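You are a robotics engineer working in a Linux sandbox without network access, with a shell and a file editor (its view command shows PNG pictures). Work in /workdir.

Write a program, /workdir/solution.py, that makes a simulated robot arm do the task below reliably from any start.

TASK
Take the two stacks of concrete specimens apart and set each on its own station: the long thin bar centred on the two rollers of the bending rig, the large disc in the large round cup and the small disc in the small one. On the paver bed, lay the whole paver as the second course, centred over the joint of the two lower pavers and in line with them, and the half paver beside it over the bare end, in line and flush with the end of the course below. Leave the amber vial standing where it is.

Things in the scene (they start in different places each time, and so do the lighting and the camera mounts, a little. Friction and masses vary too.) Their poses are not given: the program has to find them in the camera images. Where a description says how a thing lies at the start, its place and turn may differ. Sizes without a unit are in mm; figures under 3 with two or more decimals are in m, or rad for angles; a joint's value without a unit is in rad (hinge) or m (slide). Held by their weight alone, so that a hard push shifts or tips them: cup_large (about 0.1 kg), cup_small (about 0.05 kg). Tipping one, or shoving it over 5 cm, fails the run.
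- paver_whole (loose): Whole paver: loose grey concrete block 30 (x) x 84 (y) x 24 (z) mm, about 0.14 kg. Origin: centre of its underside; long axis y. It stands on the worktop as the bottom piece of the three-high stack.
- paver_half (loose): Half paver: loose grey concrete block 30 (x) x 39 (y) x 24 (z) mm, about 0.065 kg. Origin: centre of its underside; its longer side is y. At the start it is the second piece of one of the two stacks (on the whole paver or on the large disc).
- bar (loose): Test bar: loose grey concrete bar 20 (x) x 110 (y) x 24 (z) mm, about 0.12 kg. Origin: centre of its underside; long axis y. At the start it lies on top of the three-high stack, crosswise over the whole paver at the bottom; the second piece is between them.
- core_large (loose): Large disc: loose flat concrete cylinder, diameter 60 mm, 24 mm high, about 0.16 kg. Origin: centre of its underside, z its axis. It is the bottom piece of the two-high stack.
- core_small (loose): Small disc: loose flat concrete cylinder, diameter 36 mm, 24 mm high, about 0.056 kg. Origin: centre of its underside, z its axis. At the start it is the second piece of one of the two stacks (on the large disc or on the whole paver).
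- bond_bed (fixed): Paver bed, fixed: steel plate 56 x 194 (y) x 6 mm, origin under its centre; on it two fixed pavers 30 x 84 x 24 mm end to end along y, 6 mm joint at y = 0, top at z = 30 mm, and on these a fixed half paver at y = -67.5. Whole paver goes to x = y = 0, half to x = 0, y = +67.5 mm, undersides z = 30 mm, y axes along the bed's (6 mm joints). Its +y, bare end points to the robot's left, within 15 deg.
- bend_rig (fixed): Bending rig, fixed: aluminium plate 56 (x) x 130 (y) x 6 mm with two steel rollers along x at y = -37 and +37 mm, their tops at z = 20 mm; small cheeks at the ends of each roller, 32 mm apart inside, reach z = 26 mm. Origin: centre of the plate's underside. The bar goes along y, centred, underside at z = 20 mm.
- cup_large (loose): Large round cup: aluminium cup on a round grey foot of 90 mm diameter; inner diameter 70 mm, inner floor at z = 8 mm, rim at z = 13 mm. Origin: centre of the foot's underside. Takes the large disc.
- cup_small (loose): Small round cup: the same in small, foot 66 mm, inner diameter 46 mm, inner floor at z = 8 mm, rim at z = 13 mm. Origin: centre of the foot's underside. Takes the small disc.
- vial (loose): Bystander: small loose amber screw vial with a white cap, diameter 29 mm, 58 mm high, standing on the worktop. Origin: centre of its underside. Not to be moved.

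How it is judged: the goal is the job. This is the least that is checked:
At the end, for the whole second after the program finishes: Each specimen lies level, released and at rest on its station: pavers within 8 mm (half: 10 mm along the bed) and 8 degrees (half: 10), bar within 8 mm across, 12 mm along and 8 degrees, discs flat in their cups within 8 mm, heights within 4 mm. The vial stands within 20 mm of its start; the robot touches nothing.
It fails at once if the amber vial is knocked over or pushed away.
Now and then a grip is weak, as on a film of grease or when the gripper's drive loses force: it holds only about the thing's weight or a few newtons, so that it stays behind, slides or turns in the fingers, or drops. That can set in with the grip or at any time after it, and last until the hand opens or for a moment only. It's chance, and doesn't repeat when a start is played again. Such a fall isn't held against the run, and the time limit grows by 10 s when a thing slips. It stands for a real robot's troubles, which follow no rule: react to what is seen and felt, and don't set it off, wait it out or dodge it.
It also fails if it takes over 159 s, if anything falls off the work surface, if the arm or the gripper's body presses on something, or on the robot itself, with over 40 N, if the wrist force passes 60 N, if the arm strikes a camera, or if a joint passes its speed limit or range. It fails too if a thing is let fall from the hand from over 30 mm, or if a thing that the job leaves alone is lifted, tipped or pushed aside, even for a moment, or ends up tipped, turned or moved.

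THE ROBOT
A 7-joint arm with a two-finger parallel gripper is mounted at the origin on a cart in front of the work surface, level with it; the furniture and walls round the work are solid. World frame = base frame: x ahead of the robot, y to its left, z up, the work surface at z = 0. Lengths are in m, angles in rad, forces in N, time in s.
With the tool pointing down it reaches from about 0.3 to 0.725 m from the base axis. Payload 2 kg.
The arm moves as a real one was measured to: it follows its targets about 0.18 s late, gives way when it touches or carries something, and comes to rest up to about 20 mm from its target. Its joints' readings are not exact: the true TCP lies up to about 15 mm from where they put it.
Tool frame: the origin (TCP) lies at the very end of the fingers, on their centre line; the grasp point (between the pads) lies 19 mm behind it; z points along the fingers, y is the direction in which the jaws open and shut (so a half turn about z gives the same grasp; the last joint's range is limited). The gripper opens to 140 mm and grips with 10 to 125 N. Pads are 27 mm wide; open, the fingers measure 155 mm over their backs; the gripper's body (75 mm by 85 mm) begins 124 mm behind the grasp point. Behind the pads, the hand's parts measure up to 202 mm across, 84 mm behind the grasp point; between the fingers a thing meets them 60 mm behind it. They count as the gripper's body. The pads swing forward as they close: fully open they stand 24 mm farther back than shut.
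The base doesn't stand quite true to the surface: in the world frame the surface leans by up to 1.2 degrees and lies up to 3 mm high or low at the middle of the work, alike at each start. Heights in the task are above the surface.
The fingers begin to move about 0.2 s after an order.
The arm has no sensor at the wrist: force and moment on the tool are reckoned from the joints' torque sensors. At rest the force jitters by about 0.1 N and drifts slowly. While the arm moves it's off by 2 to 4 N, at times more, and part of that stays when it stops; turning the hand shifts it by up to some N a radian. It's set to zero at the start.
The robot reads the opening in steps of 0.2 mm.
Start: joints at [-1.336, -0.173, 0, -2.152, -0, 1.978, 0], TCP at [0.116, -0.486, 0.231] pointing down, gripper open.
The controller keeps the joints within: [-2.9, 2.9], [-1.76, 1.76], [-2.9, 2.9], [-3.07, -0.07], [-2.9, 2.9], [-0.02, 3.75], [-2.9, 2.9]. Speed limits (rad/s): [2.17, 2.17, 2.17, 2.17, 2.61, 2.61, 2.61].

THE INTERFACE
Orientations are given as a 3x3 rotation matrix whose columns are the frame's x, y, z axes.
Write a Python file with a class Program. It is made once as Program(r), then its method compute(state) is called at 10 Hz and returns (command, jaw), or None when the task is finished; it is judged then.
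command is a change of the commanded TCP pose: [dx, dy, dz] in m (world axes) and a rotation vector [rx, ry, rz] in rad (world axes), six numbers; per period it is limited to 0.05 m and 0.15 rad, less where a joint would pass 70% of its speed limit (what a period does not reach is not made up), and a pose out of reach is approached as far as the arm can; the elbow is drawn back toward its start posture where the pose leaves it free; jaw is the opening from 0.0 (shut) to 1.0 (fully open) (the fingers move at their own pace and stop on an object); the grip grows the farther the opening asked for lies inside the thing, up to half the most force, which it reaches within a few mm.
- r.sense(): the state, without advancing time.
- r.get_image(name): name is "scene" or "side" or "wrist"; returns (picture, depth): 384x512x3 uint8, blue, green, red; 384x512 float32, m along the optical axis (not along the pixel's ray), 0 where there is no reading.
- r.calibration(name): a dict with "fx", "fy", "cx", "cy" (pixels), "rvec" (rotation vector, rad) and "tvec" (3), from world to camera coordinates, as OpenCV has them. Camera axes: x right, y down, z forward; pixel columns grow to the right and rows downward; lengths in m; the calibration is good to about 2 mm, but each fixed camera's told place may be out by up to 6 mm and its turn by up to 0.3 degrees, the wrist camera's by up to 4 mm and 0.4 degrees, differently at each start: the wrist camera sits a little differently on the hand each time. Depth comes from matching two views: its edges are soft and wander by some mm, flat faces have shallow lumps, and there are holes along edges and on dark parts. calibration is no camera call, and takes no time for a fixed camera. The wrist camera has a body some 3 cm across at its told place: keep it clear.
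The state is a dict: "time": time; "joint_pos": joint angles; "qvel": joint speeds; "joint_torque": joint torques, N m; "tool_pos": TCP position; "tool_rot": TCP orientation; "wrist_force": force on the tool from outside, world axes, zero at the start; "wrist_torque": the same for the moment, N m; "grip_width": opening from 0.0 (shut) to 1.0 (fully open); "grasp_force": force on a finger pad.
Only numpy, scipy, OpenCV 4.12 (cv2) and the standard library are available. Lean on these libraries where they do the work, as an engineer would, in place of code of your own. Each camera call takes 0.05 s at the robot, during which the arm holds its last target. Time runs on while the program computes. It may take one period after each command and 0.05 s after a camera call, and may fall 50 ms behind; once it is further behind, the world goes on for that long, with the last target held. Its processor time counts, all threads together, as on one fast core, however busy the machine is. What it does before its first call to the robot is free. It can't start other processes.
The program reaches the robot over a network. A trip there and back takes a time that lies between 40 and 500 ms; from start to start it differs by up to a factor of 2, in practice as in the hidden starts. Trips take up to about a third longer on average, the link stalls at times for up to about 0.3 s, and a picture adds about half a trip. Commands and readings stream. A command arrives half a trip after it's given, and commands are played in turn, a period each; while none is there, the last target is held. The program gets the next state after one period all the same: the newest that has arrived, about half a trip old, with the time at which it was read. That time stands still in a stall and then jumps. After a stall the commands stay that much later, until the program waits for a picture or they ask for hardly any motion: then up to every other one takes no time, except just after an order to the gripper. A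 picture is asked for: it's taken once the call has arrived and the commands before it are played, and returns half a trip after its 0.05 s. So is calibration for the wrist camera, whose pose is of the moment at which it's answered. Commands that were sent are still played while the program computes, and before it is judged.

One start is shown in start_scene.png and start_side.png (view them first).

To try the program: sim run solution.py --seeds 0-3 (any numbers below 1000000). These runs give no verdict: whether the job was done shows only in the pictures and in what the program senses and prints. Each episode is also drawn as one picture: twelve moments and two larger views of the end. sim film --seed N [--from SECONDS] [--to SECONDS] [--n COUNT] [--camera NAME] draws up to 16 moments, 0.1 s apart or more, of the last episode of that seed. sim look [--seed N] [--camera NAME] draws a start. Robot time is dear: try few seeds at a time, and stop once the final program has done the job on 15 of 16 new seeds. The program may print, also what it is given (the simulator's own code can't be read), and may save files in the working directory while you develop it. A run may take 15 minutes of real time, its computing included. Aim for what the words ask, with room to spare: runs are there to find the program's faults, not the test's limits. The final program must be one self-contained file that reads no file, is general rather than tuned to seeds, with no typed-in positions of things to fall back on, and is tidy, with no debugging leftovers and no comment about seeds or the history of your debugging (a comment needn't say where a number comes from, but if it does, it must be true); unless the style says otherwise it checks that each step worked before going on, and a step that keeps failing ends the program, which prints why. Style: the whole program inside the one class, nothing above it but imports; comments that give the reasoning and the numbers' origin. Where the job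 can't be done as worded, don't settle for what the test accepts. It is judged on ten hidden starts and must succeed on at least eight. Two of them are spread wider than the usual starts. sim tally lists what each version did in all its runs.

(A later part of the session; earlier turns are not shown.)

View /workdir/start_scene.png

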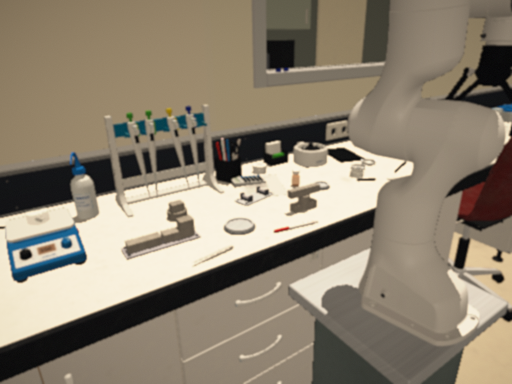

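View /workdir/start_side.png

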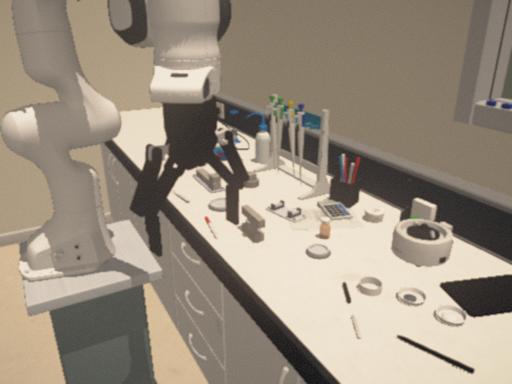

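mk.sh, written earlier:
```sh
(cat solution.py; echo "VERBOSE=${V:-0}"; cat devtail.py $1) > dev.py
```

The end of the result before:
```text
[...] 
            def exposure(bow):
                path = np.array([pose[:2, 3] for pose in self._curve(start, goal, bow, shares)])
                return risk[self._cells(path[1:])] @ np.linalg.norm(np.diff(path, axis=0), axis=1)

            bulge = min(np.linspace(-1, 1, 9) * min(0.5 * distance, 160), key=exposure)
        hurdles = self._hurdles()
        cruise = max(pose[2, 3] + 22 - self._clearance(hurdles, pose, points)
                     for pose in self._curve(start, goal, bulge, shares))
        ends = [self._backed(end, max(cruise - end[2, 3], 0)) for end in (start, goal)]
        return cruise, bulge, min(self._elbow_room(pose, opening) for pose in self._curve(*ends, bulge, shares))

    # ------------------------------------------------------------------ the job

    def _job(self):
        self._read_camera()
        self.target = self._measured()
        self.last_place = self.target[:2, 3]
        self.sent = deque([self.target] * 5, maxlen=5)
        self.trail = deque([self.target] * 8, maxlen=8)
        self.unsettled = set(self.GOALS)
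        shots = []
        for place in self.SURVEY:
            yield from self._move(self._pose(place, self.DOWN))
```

```bash
cd /workdir && awk 'length>120{print FILENAME": "FNR": "$0}' solution.py; grep -n "def " solution.py; cat mk.sh; sim tally
```

```bash
cd /workdir && sed -n 1,420p solution.py
```

```bash
cd /workdir && sed -n 420,840p solution.py
```

```bash
cd /workdir && sed -n 840,1260p solution.py
```

```text
solution.py: 719:         return max(distance / (180 if self.held else 260), np.sqrt(6 * distance / 1300), angle / 0.9, np.sqrt(angle), 1e-3)
93:    def __init__(self, r):
108:    def compute(self, state):
118:    def _say(self, text):
124:    def _pose(position=(0, 0, 0), rotation=np.eye(3)):
130:    def _turn(*rotvec):
134:    def _rotvec(rotation):
138:    def _swing(start, end):
143:    def _apply(pose, points):
147:    def _grow(image, cells):
154:    def _lean(pose):
158:    def _raised(self, pose, height):
161:    def _backed(self, tool, height):
166:    def _is_round(self, name):
169:    def _size(self, piece):
173:    def _outline(self, shape, pose):
182:    def _span(self, name, pose):
187:    def _seat(self, piece):
192:    def _split(self, pose):
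201:    def _join(self, position, angles):
205:    def _cast(shape, pose, origin, rays):
214:            def slab(axis):
218:            def tube(diameter):
237:    def _cells(self, points):
242:    def _grid(self):
246:    def _from_above(self, name, pose, x, y):
254:    def _drawn(self, names):
264:    def _obstacles(self, without=None):
267:    def _height_map(self, views):
283:    def _tall_points(self, views):
294:    def _seen_heights(self, view):
299:    def _match(self, height_map, name, guess, turns, allowed, blind_cost):
335:    def _read_camera(self):
346:    def _project(self, camera, points):
350:    def _correct_mount(self, pictures):
358:        def edge(x, y):
375:    def _snap(self):
388:    def _develop(self, shot):
393:        def points_in(frame):
423:    def _look(self):
426:    def _fit(self, view, name, guess, freedoms, beside, load=()):
462:        def moved(values):
467:        def errors(values):
472:        def slopes(values):  # steps of about a pixel, as finer ones would change no pixel
480:    def _others(self, *left_out):
483:    def _measure(self, view, name, guess, without=None, riders=(), turns=(0,), radius=24):
496:    def _fit_piece(self, view, piece, guess, beside):
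503:    def _remeasure(self, view, name, without=None):
517:    def _find_stray(self, view, piece):
543:    def _ways_to_lie(self, view, piece, points):
552:        def axes(way):  # puts the piece's axes way[0], way[1] and way[2] along x, y and z
569:    def _top_face(self, points):
581:    def _measured(self):
584:    def _width(self):
588:    def _setback(opening):
593:    def _kinematics(self, joints):
603:    def _joint_path(self, start, end, bulge=0.0):
620:    def _level_at(self, place):
628:    def _to_robot(self, pose):
631:    def _here(self):
635:    def _tick(self, target=None, trim=(1, 1, 1)):
676:    def _give_way(self, reason):
684:    def _rest(self):
695:    def _settle(self, tolerance):
710:    def _ease(share):
714:    def _duration(self, distance, angle=0.0):
721:    def _curve(self, start, goal, bulge, shares):
729:    def _move(self, goal, cruise=None, bulge=0.0):
750:    def _lower(self, goal):
769:    def _hand_points(self, opening):
780:    def _clearance(self, obstacles, tool, points):
785:    def _elbow_room(self, tool, opening):
799:    def _awkwardness(self, tool):
806:    def _hurdles(self):
810:    def _best(self, options, piece):
839:    def _plan_grip(self, piece):
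888:    def _plan_release(self, seats):
900:    def _by_the_wall(self, pose, within=125):
905:    def _spun(self, seat, count):
908:    def _free_spot(self):
916:    def _travel(self, goal):
929:    def _route(self, goal):
948:            def exposure(bow):
961:    def _job(self):
986:    def _take_stock(self, views):
1016:    def _tell_apart(self):
1030:    def _turns(self, piece, guess):
1034:    def _doubt(self, pose):
1038:    def _hover(self, piece):
1050:    def _locate(self, piece):
1062:    def _search(self, piece):
1081:    def _lies_well(self, view, piece):
1096:    def _deliver(self, piece):
1117:    def _pick(self, piece):
1145:    def _measure_held(self, view):
1172:    def _place(self, piece):
1196:    def _set_down(self, seat, rim, opening):
1212:    def _close(self, width):
1222:    def _open(self, opening):
1229:    def _let_go(self, opening):
(cat solution.py; echo "VERBOSE=${V:-0}"; cat devtail.py $1) > dev.py
versions 1-1: 1 runs
version 2, dev.py: 1 runs, on seeds 1; peak wrist force 11 N, highest fall 0 mm, largest shift of a thing to be left alone 0 mm
version 3, dev.py: 3 runs, on seeds 2-4; peak wrist force 12 N, highest fall 0 mm, largest shift of a thing to be left alone 0 mm
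version 4, dev.py: 2 runs, on seeds 5-6; peak wrist force 10 N, highest fall 45 mm, largest shift of a thing to be left alone 28 mm
version 5, dev.py: 1 runs, on seeds 4; peak wrist force 3 N, highest fall 0 mm, largest shift of a thing to be left alone 0 mm
version 6, dev.py: 1 runs, on seeds 4; peak wrist force 4 N, highest fall 0 mm, largest shift of a thing to be left alone 0 mm
version 7, dev.py: 1 runs, on seeds 4; peak wrist force 5 N, highest fall 0 mm, largest shift of a thing to be left alone 0 mm
version 8, dev.py: 1 runs, on seeds 4; peak wrist force 6 N, highest fall 0 mm, largest shift of a thing to be left alone 0 mm
version 9, dev.py: 1 runs, on seeds 4; peak wrist force 12 N, highest fall 1 mm, largest shift of a thing to be left alone 0 mm
version 10, dev_side.py: 1 runs, on seeds 3; peak wrist force 41 N, highest fall 0 mm, largest shift of a thing to be left alone 0 mm
version 11, dev_drop.py: 2 runs, on seeds 7-8; peak wrist force 21 N, highest fall 53 mm, largest shift of a thing to be left alone 0 mm
version 12, dev.py: 1 runs, on seeds 6; peak wrist force 36 N, highest fall 1 mm, largest shift of a thing to be left alone 0 mm
version 13, dev.py: 7 runs, on seeds 3,5-6,10-13; peak wrist force 12 N, highest fall 1 mm, largest shift of a thing to be left alone 0 mm
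The program as it stands hasn't run.
```

```text
from collections import deque
from itertools import product
from types import SimpleNamespace

import cv2
import numpy as np
from scipy.optimize import least_squares
from scipy.spatial.transform import Rotation


class Program:
    """Takes the two stacks of specimens apart and sets each piece on its station.

    The joint readings may be 15 mm out while the cups leave 5 mm of play, so nothing is
    gripped or set down on the strength of a far view. A survey finds roughly where things
    are; the wrist camera then measures piece and station again from just above, and only
    the last few centimetres are travelled blind. Every piece goes through one loop: look
    at it, and unless it lies well on its station, move it. That loop checks the work and
    also recovers from slips and drops.

    Lengths are in mm and poses are 4x4 matrices. Plans are made in the "table frame": the
    robot's frame, levelled picture by picture so that the worktop is z = 0. The steps are
    generators that yield one command per period.
    """

    class Failure(Exception):
        """The job cannot go on."""

    class Mishap(Exception):
        """A step went wrong; the piece has to be looked at again."""

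    # Shapes are lists of (kind, centre, size). A "ring" has size (outer diameter, inner
    # diameter, height). A piece's origin is its centre, so that it is the same either way
    # up. Sizes are the task's, except the cups' walls and feet, the rig's rollers and cheeks
    # and the vial's cap, which were judged from depth pictures. Two boxes make a roller.
    SHAPES = {
        "bar": [("box", (0, 0, 0), (20, 110, 24))],
        "paver_whole": [("box", (0, 0, 0), (30, 84, 24))],
        "paver_half": [("box", (0, 0, 0), (30, 39, 24))],
        "core_large": [("ring", (0, 0, 0), (60, 0, 24))],
        "core_small": [("ring", (0, 0, 0), (36, 0, 24))],
        "bond_bed": [("box", (0, 0, 3), (56, 194, 6)), ("box", (0, -45, 18), (30, 84, 24)),
                     ("box", (0, 45, 18), (30, 84, 24)), ("box", (0, -67.5, 42), (30, 39, 24))],
        "bend_rig": [("box", (0, 0, 3), (56, 130, 6))]
                    + [("box", (0, y, 13), (32, wide, high))
                       for y in (-37, 37) for wide, high in ((7, 14), (13, 7))]
                    + [("box", (x, y, 16), (6, 18, 20)) for x in (-19, 19) for y in (-37, 37)],
        "cup_large": [("ring", (0, 0, 2), (90, 0, 4)), ("ring", (0, 0, 4), (80, 0, 8)),
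                      ("ring", (0, 0, 6.5), (80, 70, 13))],
        "cup_small": [("ring", (0, 0, 2), (66, 0, 4)), ("ring", (0, 0, 4), (56, 0, 8)),
                      ("ring", (0, 0, 6.5), (56, 46, 13))],
        "vial": [("ring", (0, 0, 20), (29, 0, 40)), ("ring", (0, 0, 29), (24, 0, 58))],
    }
    # Piece: (station, the piece's centre on it, how far the station rises above the seat).
    GOALS = {
        "bar": ("bend_rig", (0, 0, 32), 6),
        "paver_whole": ("bond_bed", (0, 0, 42), 24),
        "paver_half": ("bond_bed", (0, 67.5, 42), 24),
        "core_large": ("cup_large", (0, 0, 20), 5),
        "core_small": ("cup_small", (0, 0, 20), 5),
    }
    THICK = 24  # every piece's height
    TALL = 110  # more than a stack or a bar on end: clutter to keep away from, not to pass over
    ANY_TURN = np.radians(np.arange(0, 180, 7.5))

    # Height maps cover the arm's reach over the worktop, in cells about as large as a
    # pixel of the survey. The worktop's front edge is just short of x = 300.
    CELL, MAP_CORNER, MAP_SHAPE, FRONT_EDGE = 2.0, np.array([200.0, -660.0]), (320, 660), 305
    # Places of the TCP from which the camera covers the reach, with the fingers well above the
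    # work. They say nothing about where the things are.
    SURVEY = ((540, -300, 290), (570, -100, 290), (570, 100, 290), (540, 300, 290))
    DOWN = np.diag([1.0, -1.0, -1.0])  # tool pointing down, camera towards the base
    STROKE = 140.0
    # Upper linkage, gripper body, flange, wrist and the lug on the last link, in the tool
    # frame, as measured in the fixed cameras' depth pictures.
    WRIST = [("box", (0, 0, -151), (40, 130, 54)), ("ring", (0, 0, -193), (84, 0, 102)),
             ("ring", (0, 0, -280), (88, 0, 72)), ("ring", (0, 0, -360), (110, 0, 100)),
             ("ring", (30, 30, -262), (60, 0, 36)), ("ring", (60, 34, -262), (40, 0, 36)),
             ("ring", (34, 60, -262), (40, 0, 36))]
    # The arm is a Franka: its published link table (a, d, twist in quarter turns), with the
    # TCP as far beyond the last joint as the robot's own readings put it.
    LINKS = ((0, 333, 0), (0, 0, -1), (0, 316, 1), (82.5, 0, 1), (-82.5, 384, -1), (0, 0, 1), (88, 350.9, 1))
    # The joints' ranges, with the third and fifth narrowed: when the elbow swings out or the
    # wrist flips over, the controller's choice among the solutions cannot be foreseen.
    JOINT_RANGE = np.array([(-2.9, 2.9), (-1.76, 1.76), (-0.9, 0.9), (-3.07, -0.07),
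                            (-1.7, 1.7), (-0.02, 3.75), (-2.9, 2.9)]).T
    JOINT_SPEED = np.array([2.17] * 4 + [2.61] * 3)
    TIP = 9.0       # fingertips above a piece's underside: clears a cup's 5 mm rim
    SQUEEZE = 14.0  # overclosing: well past the 3 to 4 mm that the fingers flex at full grip
    ATTEMPTS = 6
    GOOD_FIT = 0.15  # share of a silhouette that a right fit may leave unexplained

    def __init__(self, r):
        self.r = r
        self.state = None
        self.poses = {}     # what is known of every thing, in the table frame
        self.levels = []    # (tool x and y, robot-to-table transform) of every picture
        self.clutter = None  # height map of the low things that are no part of the job
        self.tall = np.empty((0, 3))  # points on the tall ones
        self.held = None    # the piece in the hand, its width and its pose in the tool frame
        self.opening = self.STROKE
        self.unsettled = set()  # pieces not yet seen lying well on their stations
        self.bias, self.free_bias = np.zeros(6), np.zeros(6)
        self.last_time, self.drift = -1.0, np.zeros(2)  # drift: horizontal motion per period
        self.mean_force, self.pushes = np.zeros(3), 0
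        self.steps = self._job()

    def compute(self, state):
        self.state = state
        try:
            return next(self.steps)
        except StopIteration:
            return None
        except (self.Failure, self.Mishap) as reason:
            self._say(f"stopped: {reason}")
            return None

    def _say(self, text):
        print(f"[{self.state['time']:5.1f} s] {text}")

    # ------------------------------------------------------------------ geometry

    @staticmethod
    def _pose(position=(0, 0, 0), rotation=np.eye(3)):
        pose = np.eye(4)
        pose[:3, :3], pose[:3, 3] = rotation, position
        return pose

    @staticmethod
    def _turn(*rotvec):
        return Rotation.from_rotvec(rotvec).as_matrix()

    @staticmethod
    def _rotvec(rotation):
        return Rotation.from_matrix(rotation).as_rotvec()

    @staticmethod
    def _swing(start, end):
        """The shortest rotation that takes one direction to another."""
        return Rotation.align_vectors([end], [start])[0].as_matrix()

    @staticmethod
    def _apply(pose, points):
        return np.asarray(points) @ pose[:3, :3].T + pose[:3, 3]

    @staticmethod
    def _grow(image, cells):
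        disc = cv2.getStructuringElement(cv2.MORPH_ELLIPSE, (2 * cells + 1, 2 * cells + 1))
        if image.dtype == bool:
            return cv2.dilate(image.astype(np.uint8), disc) > 0
        return cv2.dilate(image, disc)

    @staticmethod
    def _lean(pose):
        """Angle between a pose's z axis and the vertical, whichever way up."""
        return np.arccos(min(1.0, abs(pose[2, 2])))

    def _raised(self, pose, height):
        return self._pose((0, 0, height)) @ pose

    def _backed(self, tool, height):
        """A tool pose raised by a height: along its own axis, unless that is very slanted."""
        axis = tool[:3, 2] if self._lean(tool) < 0.45 else np.array([0, 0, 1])
        return self._pose(height * axis / axis[2]) @ tool

    def _is_round(self, name):
        return self.SHAPES[name][0][0] == "ring"

    def _size(self, piece):
        x, y, z = self.SHAPES[piece][0][2]
        return np.array([x, x if self._is_round(piece) else y, z], float)

    def _outline(self, shape, pose):
        """Points that span a shape: the corners of its boxes, the rims of its rings."""
        corners = np.array(list(product((-0.5, 0.5), repeat=3)))
        rims = np.array([(np.cos(a) / 2, np.sin(a) / 2, z)
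                         for a in np.arange(16) * np.pi / 8 for z in (-0.5, 0.5)])
        return self._apply(pose, np.vstack([
            corners * size + centre if kind == "box" else rims * (size[0], size[0], size[2]) + centre
            for kind, centre, size in shape]))

    def _span(self, name, pose):
        """Lowest and highest z of a thing."""
        z = self._outline(self.SHAPES[name], pose)[:, 2]
        return z.min(), z.max()

    def _seat(self, piece):
        """Pose of a piece that lies exactly on its station."""
        station, centre, _ = self.GOALS[piece]
        return self.poses[station] @ self._pose(centre)

    def _split(self, pose):
        """A tool orientation as (tilt x, tilt y, yaw), the yaw being the one that the last
        joint reaches: that joint stands at about the tool's bearing minus its yaw."""
        tilt = self._swing((0, 0, -1), pose[:3, 2])
        flat = tilt.T @ pose[:3, :3]
        bearing = np.arctan2(pose[1, 3], pose[0, 3])
        yaw = (np.arctan2(flat[1, 0], flat[0, 0]) - bearing + np.pi) % (2 * np.pi) - np.pi + bearing
        return np.r_[self._rotvec(tilt)[:2], yaw]

    def _join(self, position, angles):
        return self._pose(position, self._turn(*angles[:2], 0) @ self._turn(0, 0, angles[2]) @ self.DOWN)

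    @staticmethod
    def _cast(shape, pose, origin, rays):
        """How far along each ray the shape is met (inf if not). Vectors are (3, ...) arrays."""
        back = pose[:3, :3].T.astype(np.float32)
        offset = np.asarray(origin, np.float32).reshape(3, -1) - pose[:3, 3:].astype(np.float32)
        start, step = back @ offset, back @ rays.reshape(3, -1) + np.float32(1e-9)
        nearest = np.full(step.shape[1], np.inf, np.float32)
        for kind, centre, size in shape:
            at = start - np.float32(centre)[:, None]

            def slab(axis):
                middle, half = -at[axis] / step[axis], size[axis] / 2 / np.abs(step[axis])
                return middle - half, middle + half

            def tube(diameter):
                square = step[0] ** 2 + step[1] ** 2
                middle = -(at[0] * step[0] + at[1] * step[1]) / square
                miss = (at[0] + middle * step[0]) ** 2 + (at[1] + middle * step[1]) ** 2
                room = diameter ** 2 / 4 - miss
                half = np.sign(room) * np.sqrt(np.abs(room) / square)
                return middle - half, middle + half

            enter, leave = slab(2)
            for near, far in (slab(0), slab(1)) if kind == "box" else (tube(size[0]),):
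                enter, leave = np.maximum(enter, near), np.minimum(leave, far)
            if kind == "ring" and size[1]:
                near, far = tube(size[1])
                enter = np.where((near < enter) & (enter < far), far, enter)
            nearest = np.minimum(nearest, np.where(enter < leave, enter, np.inf))
        return nearest.reshape(rays.shape[1:])

    # ------------------------------------------------------------------ height maps

    def _cells(self, points):
        index = np.rint((np.asarray(points)[..., :2] - self.MAP_CORNER) / self.CELL).astype(int)
        index = np.clip(index, 0, np.array(self.MAP_SHAPE) - 1)
        return index[..., 0], index[..., 1]

    def _grid(self):
        rows, columns = np.indices(self.MAP_SHAPE) * self.CELL
        return rows + self.MAP_CORNER[0], columns + self.MAP_CORNER[1]

    def _from_above(self, name, pose, x, y):
        """Height of a thing over the grid x, y; zero beside it."""
        sky = 200.0
        rays = np.zeros((3,) + x.shape, np.float32)
        rays[2] = -1
        origin = np.stack([x, y, np.full(x.shape, sky)])
        return np.maximum(sky - self._cast(self.SHAPES[name], pose, origin, rays), 0)

    def _drawn(self, names):
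        """Height map of known things, drawn from their shapes."""
        heights = np.zeros(self.MAP_SHAPE, np.float32)
        x, y = self._grid()
        for name in names:
            rows, columns = self._cells(self._outline(self.SHAPES[name], self.poses[name]))
            part = np.s_[rows.min():rows.max() + 1, columns.min():columns.max() + 1]
            heights[part] = np.maximum(heights[part], self._from_above(name, self.poses[name], x[part], y[part]))
        return heights

    def _obstacles(self, without=None):
        return np.maximum(self.clutter, self._drawn(n for n in self.poses if n != without))

    def _height_map(self, views):
        """Measured heights of low things, and where they are known. Pixels on steep slopes are
        mostly smeared edges and count little; a nearer camera counts more."""
        sums = np.zeros((2, np.prod(self.MAP_SHAPE)))
        for view in views:
            slope = cv2.morphologyEx(view.points[..., 2], cv2.MORPH_GRADIENT, np.ones((3, 3)))
            low = view.valid & (view.points[..., 2] < self.TALL)
            points = view.points[low]
            weight = (500 / np.linalg.norm(points - view.camera[:3, 3], axis=1)) ** 6
            weight /= 1 + (slope[low] / 6) ** 2
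            cells = np.ravel_multi_index(self._cells(points), self.MAP_SHAPE)
            sums += [np.bincount(cells, w, sums.shape[1]) for w in (weight, weight * points[:, 2])]
        weight, total = (cv2.GaussianBlur(s.reshape(self.MAP_SHAPE), (3, 3), 0.6) for s in sums)
        known = (weight > 0.01) & (self._grid()[0] > self.FRONT_EDGE)
        return np.where(known, total / np.maximum(weight, 0.01), 0).astype(np.float32), known

    def _tall_points(self, views):
        """Points on the tall clutter along the wall, thinned to one in 8 mm. Smeared edges and
        lone points are dropped. The fingers hide parts of it, so what is seen is taken to go
        on for 40 mm either way along the wall; that also keeps the hand out of its gaps."""
        sharp = [cv2.morphologyEx(view.depth, cv2.MORPH_GRADIENT, np.ones((3, 3))) < 20 for view in views]
        points = np.vstack([view.points[view.valid & mask] for view, mask in zip(views, sharp)])
        points = points[(points[:, 2] > self.TALL) & (points[:, 0] > self.FRONT_EDGE) & (points[:, 0] < 850)]
        cells, counts = np.unique(np.rint(points / 8), axis=0, return_counts=True)
        cells = np.vstack([cells[counts >= 6] + (0, step, 0) for step in range(-5, 6)])
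        return 8 * np.unique(cells[cells[:, 1] % 2 == 0], axis=0)

    def _seen_heights(self, view):
        if view.height_map is None:
            view.height_map = self._height_map([view])
        return view.height_map

    def _match(self, height_map, name, guess, turns, allowed, blind_cost):
        """Slides a thing's top view, and a bare border round it, over a height map.

        Only heights from the thing's underside to a little above its top count, so what it
        rests on does not matter. Returns the pose and the squared error relative to that of
        an empty patch; unseen cells cost `blind_cost` on that scale."""
        floor, top = self._span(name, guess)
        heights, known = height_map
        reach = np.linalg.norm(self._outline(self.SHAPES[name], guess)[:, :2] - guess[:2, 3], axis=1).max()
        border = 4
        half = int(reach / self.CELL) + border + 1
        x, y = (np.indices((2 * half + 1, 2 * half + 1)) - half) * self.CELL
        left, upper, wide, high = cv2.boundingRect(allowed.astype(np.uint8))
        part = np.s_[upper:upper + high + 2 * half, left:left + wide + 2 * half]
        seen = np.pad(known, half)[part].astype(np.float32)
        rise = np.clip(np.pad(heights, half)[part] - floor, 0, top - floor + 12).astype(np.float32)
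        layers = np.dstack([seen * rise ** 2, seen * rise, seen, 1 - seen])
        barred = ~allowed[upper:upper + high, left:left + wide]
        best = (None, np.inf)
        for turn in turns:
            pose = self._pose((0, 0, guess[2, 3]), self._turn(0, 0, turn) @ guess[:3, :3])
            model = np.maximum(self._from_above(name, pose, x, y) - floor, 0).astype(np.float32)
            mask = self._grow(model > 0, border)
            model = cv2.GaussianBlur(model, (0, 0), 0.8) * mask
            energy = np.sum(model ** 2)
            kernel = np.dstack([mask, -2 * model, model ** 2, mask * blind_cost * energy / mask.sum()])
            cost = cv2.matchTemplate(layers, (kernel / energy).astype(np.float32), cv2.TM_CCORR)
            cost[barred] = np.inf
            row, column = np.unravel_index(cost.argmin(), cost.shape)
            if cost[row, column] < best[1]:
                pose[:2, 3] = self.MAP_CORNER + self.CELL * np.array([upper + row, left + column])
                best = (pose, cost[row, column])
        return best

    # ------------------------------------------------------------------ wrist pictures

    def _read_camera(self):
        """The wrist camera's optics, and its told pose on the hand."""
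        told = self.r.calibration("wrist")
        self.state = self.r.sense()
        self.optics = np.array([[told["fx"], 0, told["cx"]], [0, told["fy"], told["cy"]], [0, 0, 1]])
        rows, columns = np.indices((384, 512))
        pixels = np.stack([columns, rows, np.ones_like(rows)])
        self.rays = np.tensordot(np.linalg.inv(self.optics), pixels, 1).astype(np.float32)
        to_camera = self._pose(1000 * np.ravel(told["tvec"]), self._turn(*np.ravel(told["rvec"])))
        self.mount = np.linalg.inv(to_camera @ self._measured())

    def _project(self, camera, points):
        pixels = self._apply(np.linalg.inv(camera), points) @ self.optics.T
        return (pixels[..., :2] / pixels[..., 2:]).astype(np.float32)

    def _correct_mount(self, pictures):
        """Corrects the camera's told place (up to 4 mm out) from the open fingertips, whose
        inner front corners are known points of the hand. The fingers are black, so the
        brightest of several pictures shows them against a clean background."""
        grey = np.max([cv2.cvtColor(p, cv2.COLOR_BGR2GRAY) for p in pictures], axis=0).astype(np.float32)
        z, half, front = -self._setback(self.STROKE), self.STROKE / 2, -13.5
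        run = np.linspace(-10, 10, 101)  # across an edge, from the background into the finger

        def edge(x, y):
            points = np.dstack(np.broadcast_arrays(x, y, z))
            profile = cv2.remap(grey, self._project(self.mount, points), None, cv2.INTER_LINEAR).mean(axis=0)
            return run[np.argmin(np.gradient(cv2.GaussianBlur(profile, (0, 0), 2).ravel()))]

        corners = []
        for side in (-1, 1):
            inner = half + edge(np.linspace(-4, 4, 9)[:, None], side * (half + run))
            corners.append((front + edge(front + run, side * (inner + np.linspace(2, 5, 7))[:, None]),
                            side * inner, z))
        scale = self.STROKE / (corners[1][1] - corners[0][1])
        place = (front, 0, z) - scale * (np.mean(corners, axis=0) - self.mount[:3, 3])
        if np.linalg.norm(place - self.mount[:3, 3]) < 10:  # more than that is a misreading
            self.mount[:3, 3] = place
        else:
            self._say("fingertips not seen clearly; using the camera's told place")

    def _snap(self):
        """Takes a picture once the arm is at rest, so that the tool pose belongs to it."""
        for _ in range(3):
            yield from self._rest()
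            picture, depth = self.r.get_image("wrist")
            self.state = self.r.sense()
            self.sent.extend([self.sent[-1]] * self.sent.maxlen)
            if np.abs(self.state["qvel"]).max() < 0.06:
                break
        self.free_bias = self.bias.copy()
        return SimpleNamespace(picture=picture, depth=depth * np.float32(1000), tool=self._measured(),
                               opening=self._width())

    def _develop(self, shot):
        """Turns a picture into points in the table frame, with the hand masked out."""
        camera = shot.tool @ self.mount
        local = (self.rays * shot.depth).reshape(3, -1)

        def points_in(frame):
            frame = frame.astype(np.float32)
            return (frame[:3, :3] @ local + frame[:3, 3:]).T.reshape(*shot.depth.shape, 3)

        # The pads are drawn from their size; the linkage behind them is whatever is that near.
        back = self._setback(shot.opening)
        hand = ((shot.depth > 0) & (points_in(self.mount)[..., 2] < -back - 40)).astype(np.uint8)
        hand = cv2.morphologyEx(hand, cv2.MORPH_CLOSE, np.ones((9, 9)))
        for side in (-1, 1):
            pad = [("box", (0, side * (shot.opening / 2 + 4), -back - 35), (27, 8, 70))]
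            pixels = self._project(self.mount, self._outline(pad, np.eye(4)))
            cv2.fillConvexPoly(hand, cv2.convexHull(np.rint(pixels).astype(np.int32)), 1)
        valid = (shot.depth > 0) & ~self._grow(hand > 0, 4)

        # The worktop is the plane that holds most points: fit, trim and fit again.
        sample = points_in(camera)[::4, ::4][valid[::4, ::4]].astype(float)
        sample = sample[(sample[:, 0] > self.FRONT_EDGE) & (np.abs(sample[:, 2]) < 45)]
        if len(sample) < 300:
            raise self.Failure("the wrist camera does not see the worktop")
        design = np.c_[sample[:, :2] - shot.tool[:2, 3], np.ones(len(sample))]
        plane = np.array([0, 0, np.median(sample[:, 2])])
        for band in (15, 8, 5, 3, 2, 2):
            near = np.abs(sample[:, 2] - design @ plane) < band
            plane = np.linalg.lstsq(design[near], sample[near, 2], rcond=None)[0]
        level = (self._pose((*shot.tool[:2, 3], 0), self._swing((-plane[0], -plane[1], 1), (0, 0, 1)))
                 @ self._pose((*-shot.tool[:2, 3], -plane[2])))
        self.levels.append((shot.tool[:2, 3], level))
        return SimpleNamespace(depth=shot.depth, valid=valid, points=points_in(level @ camera),
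```

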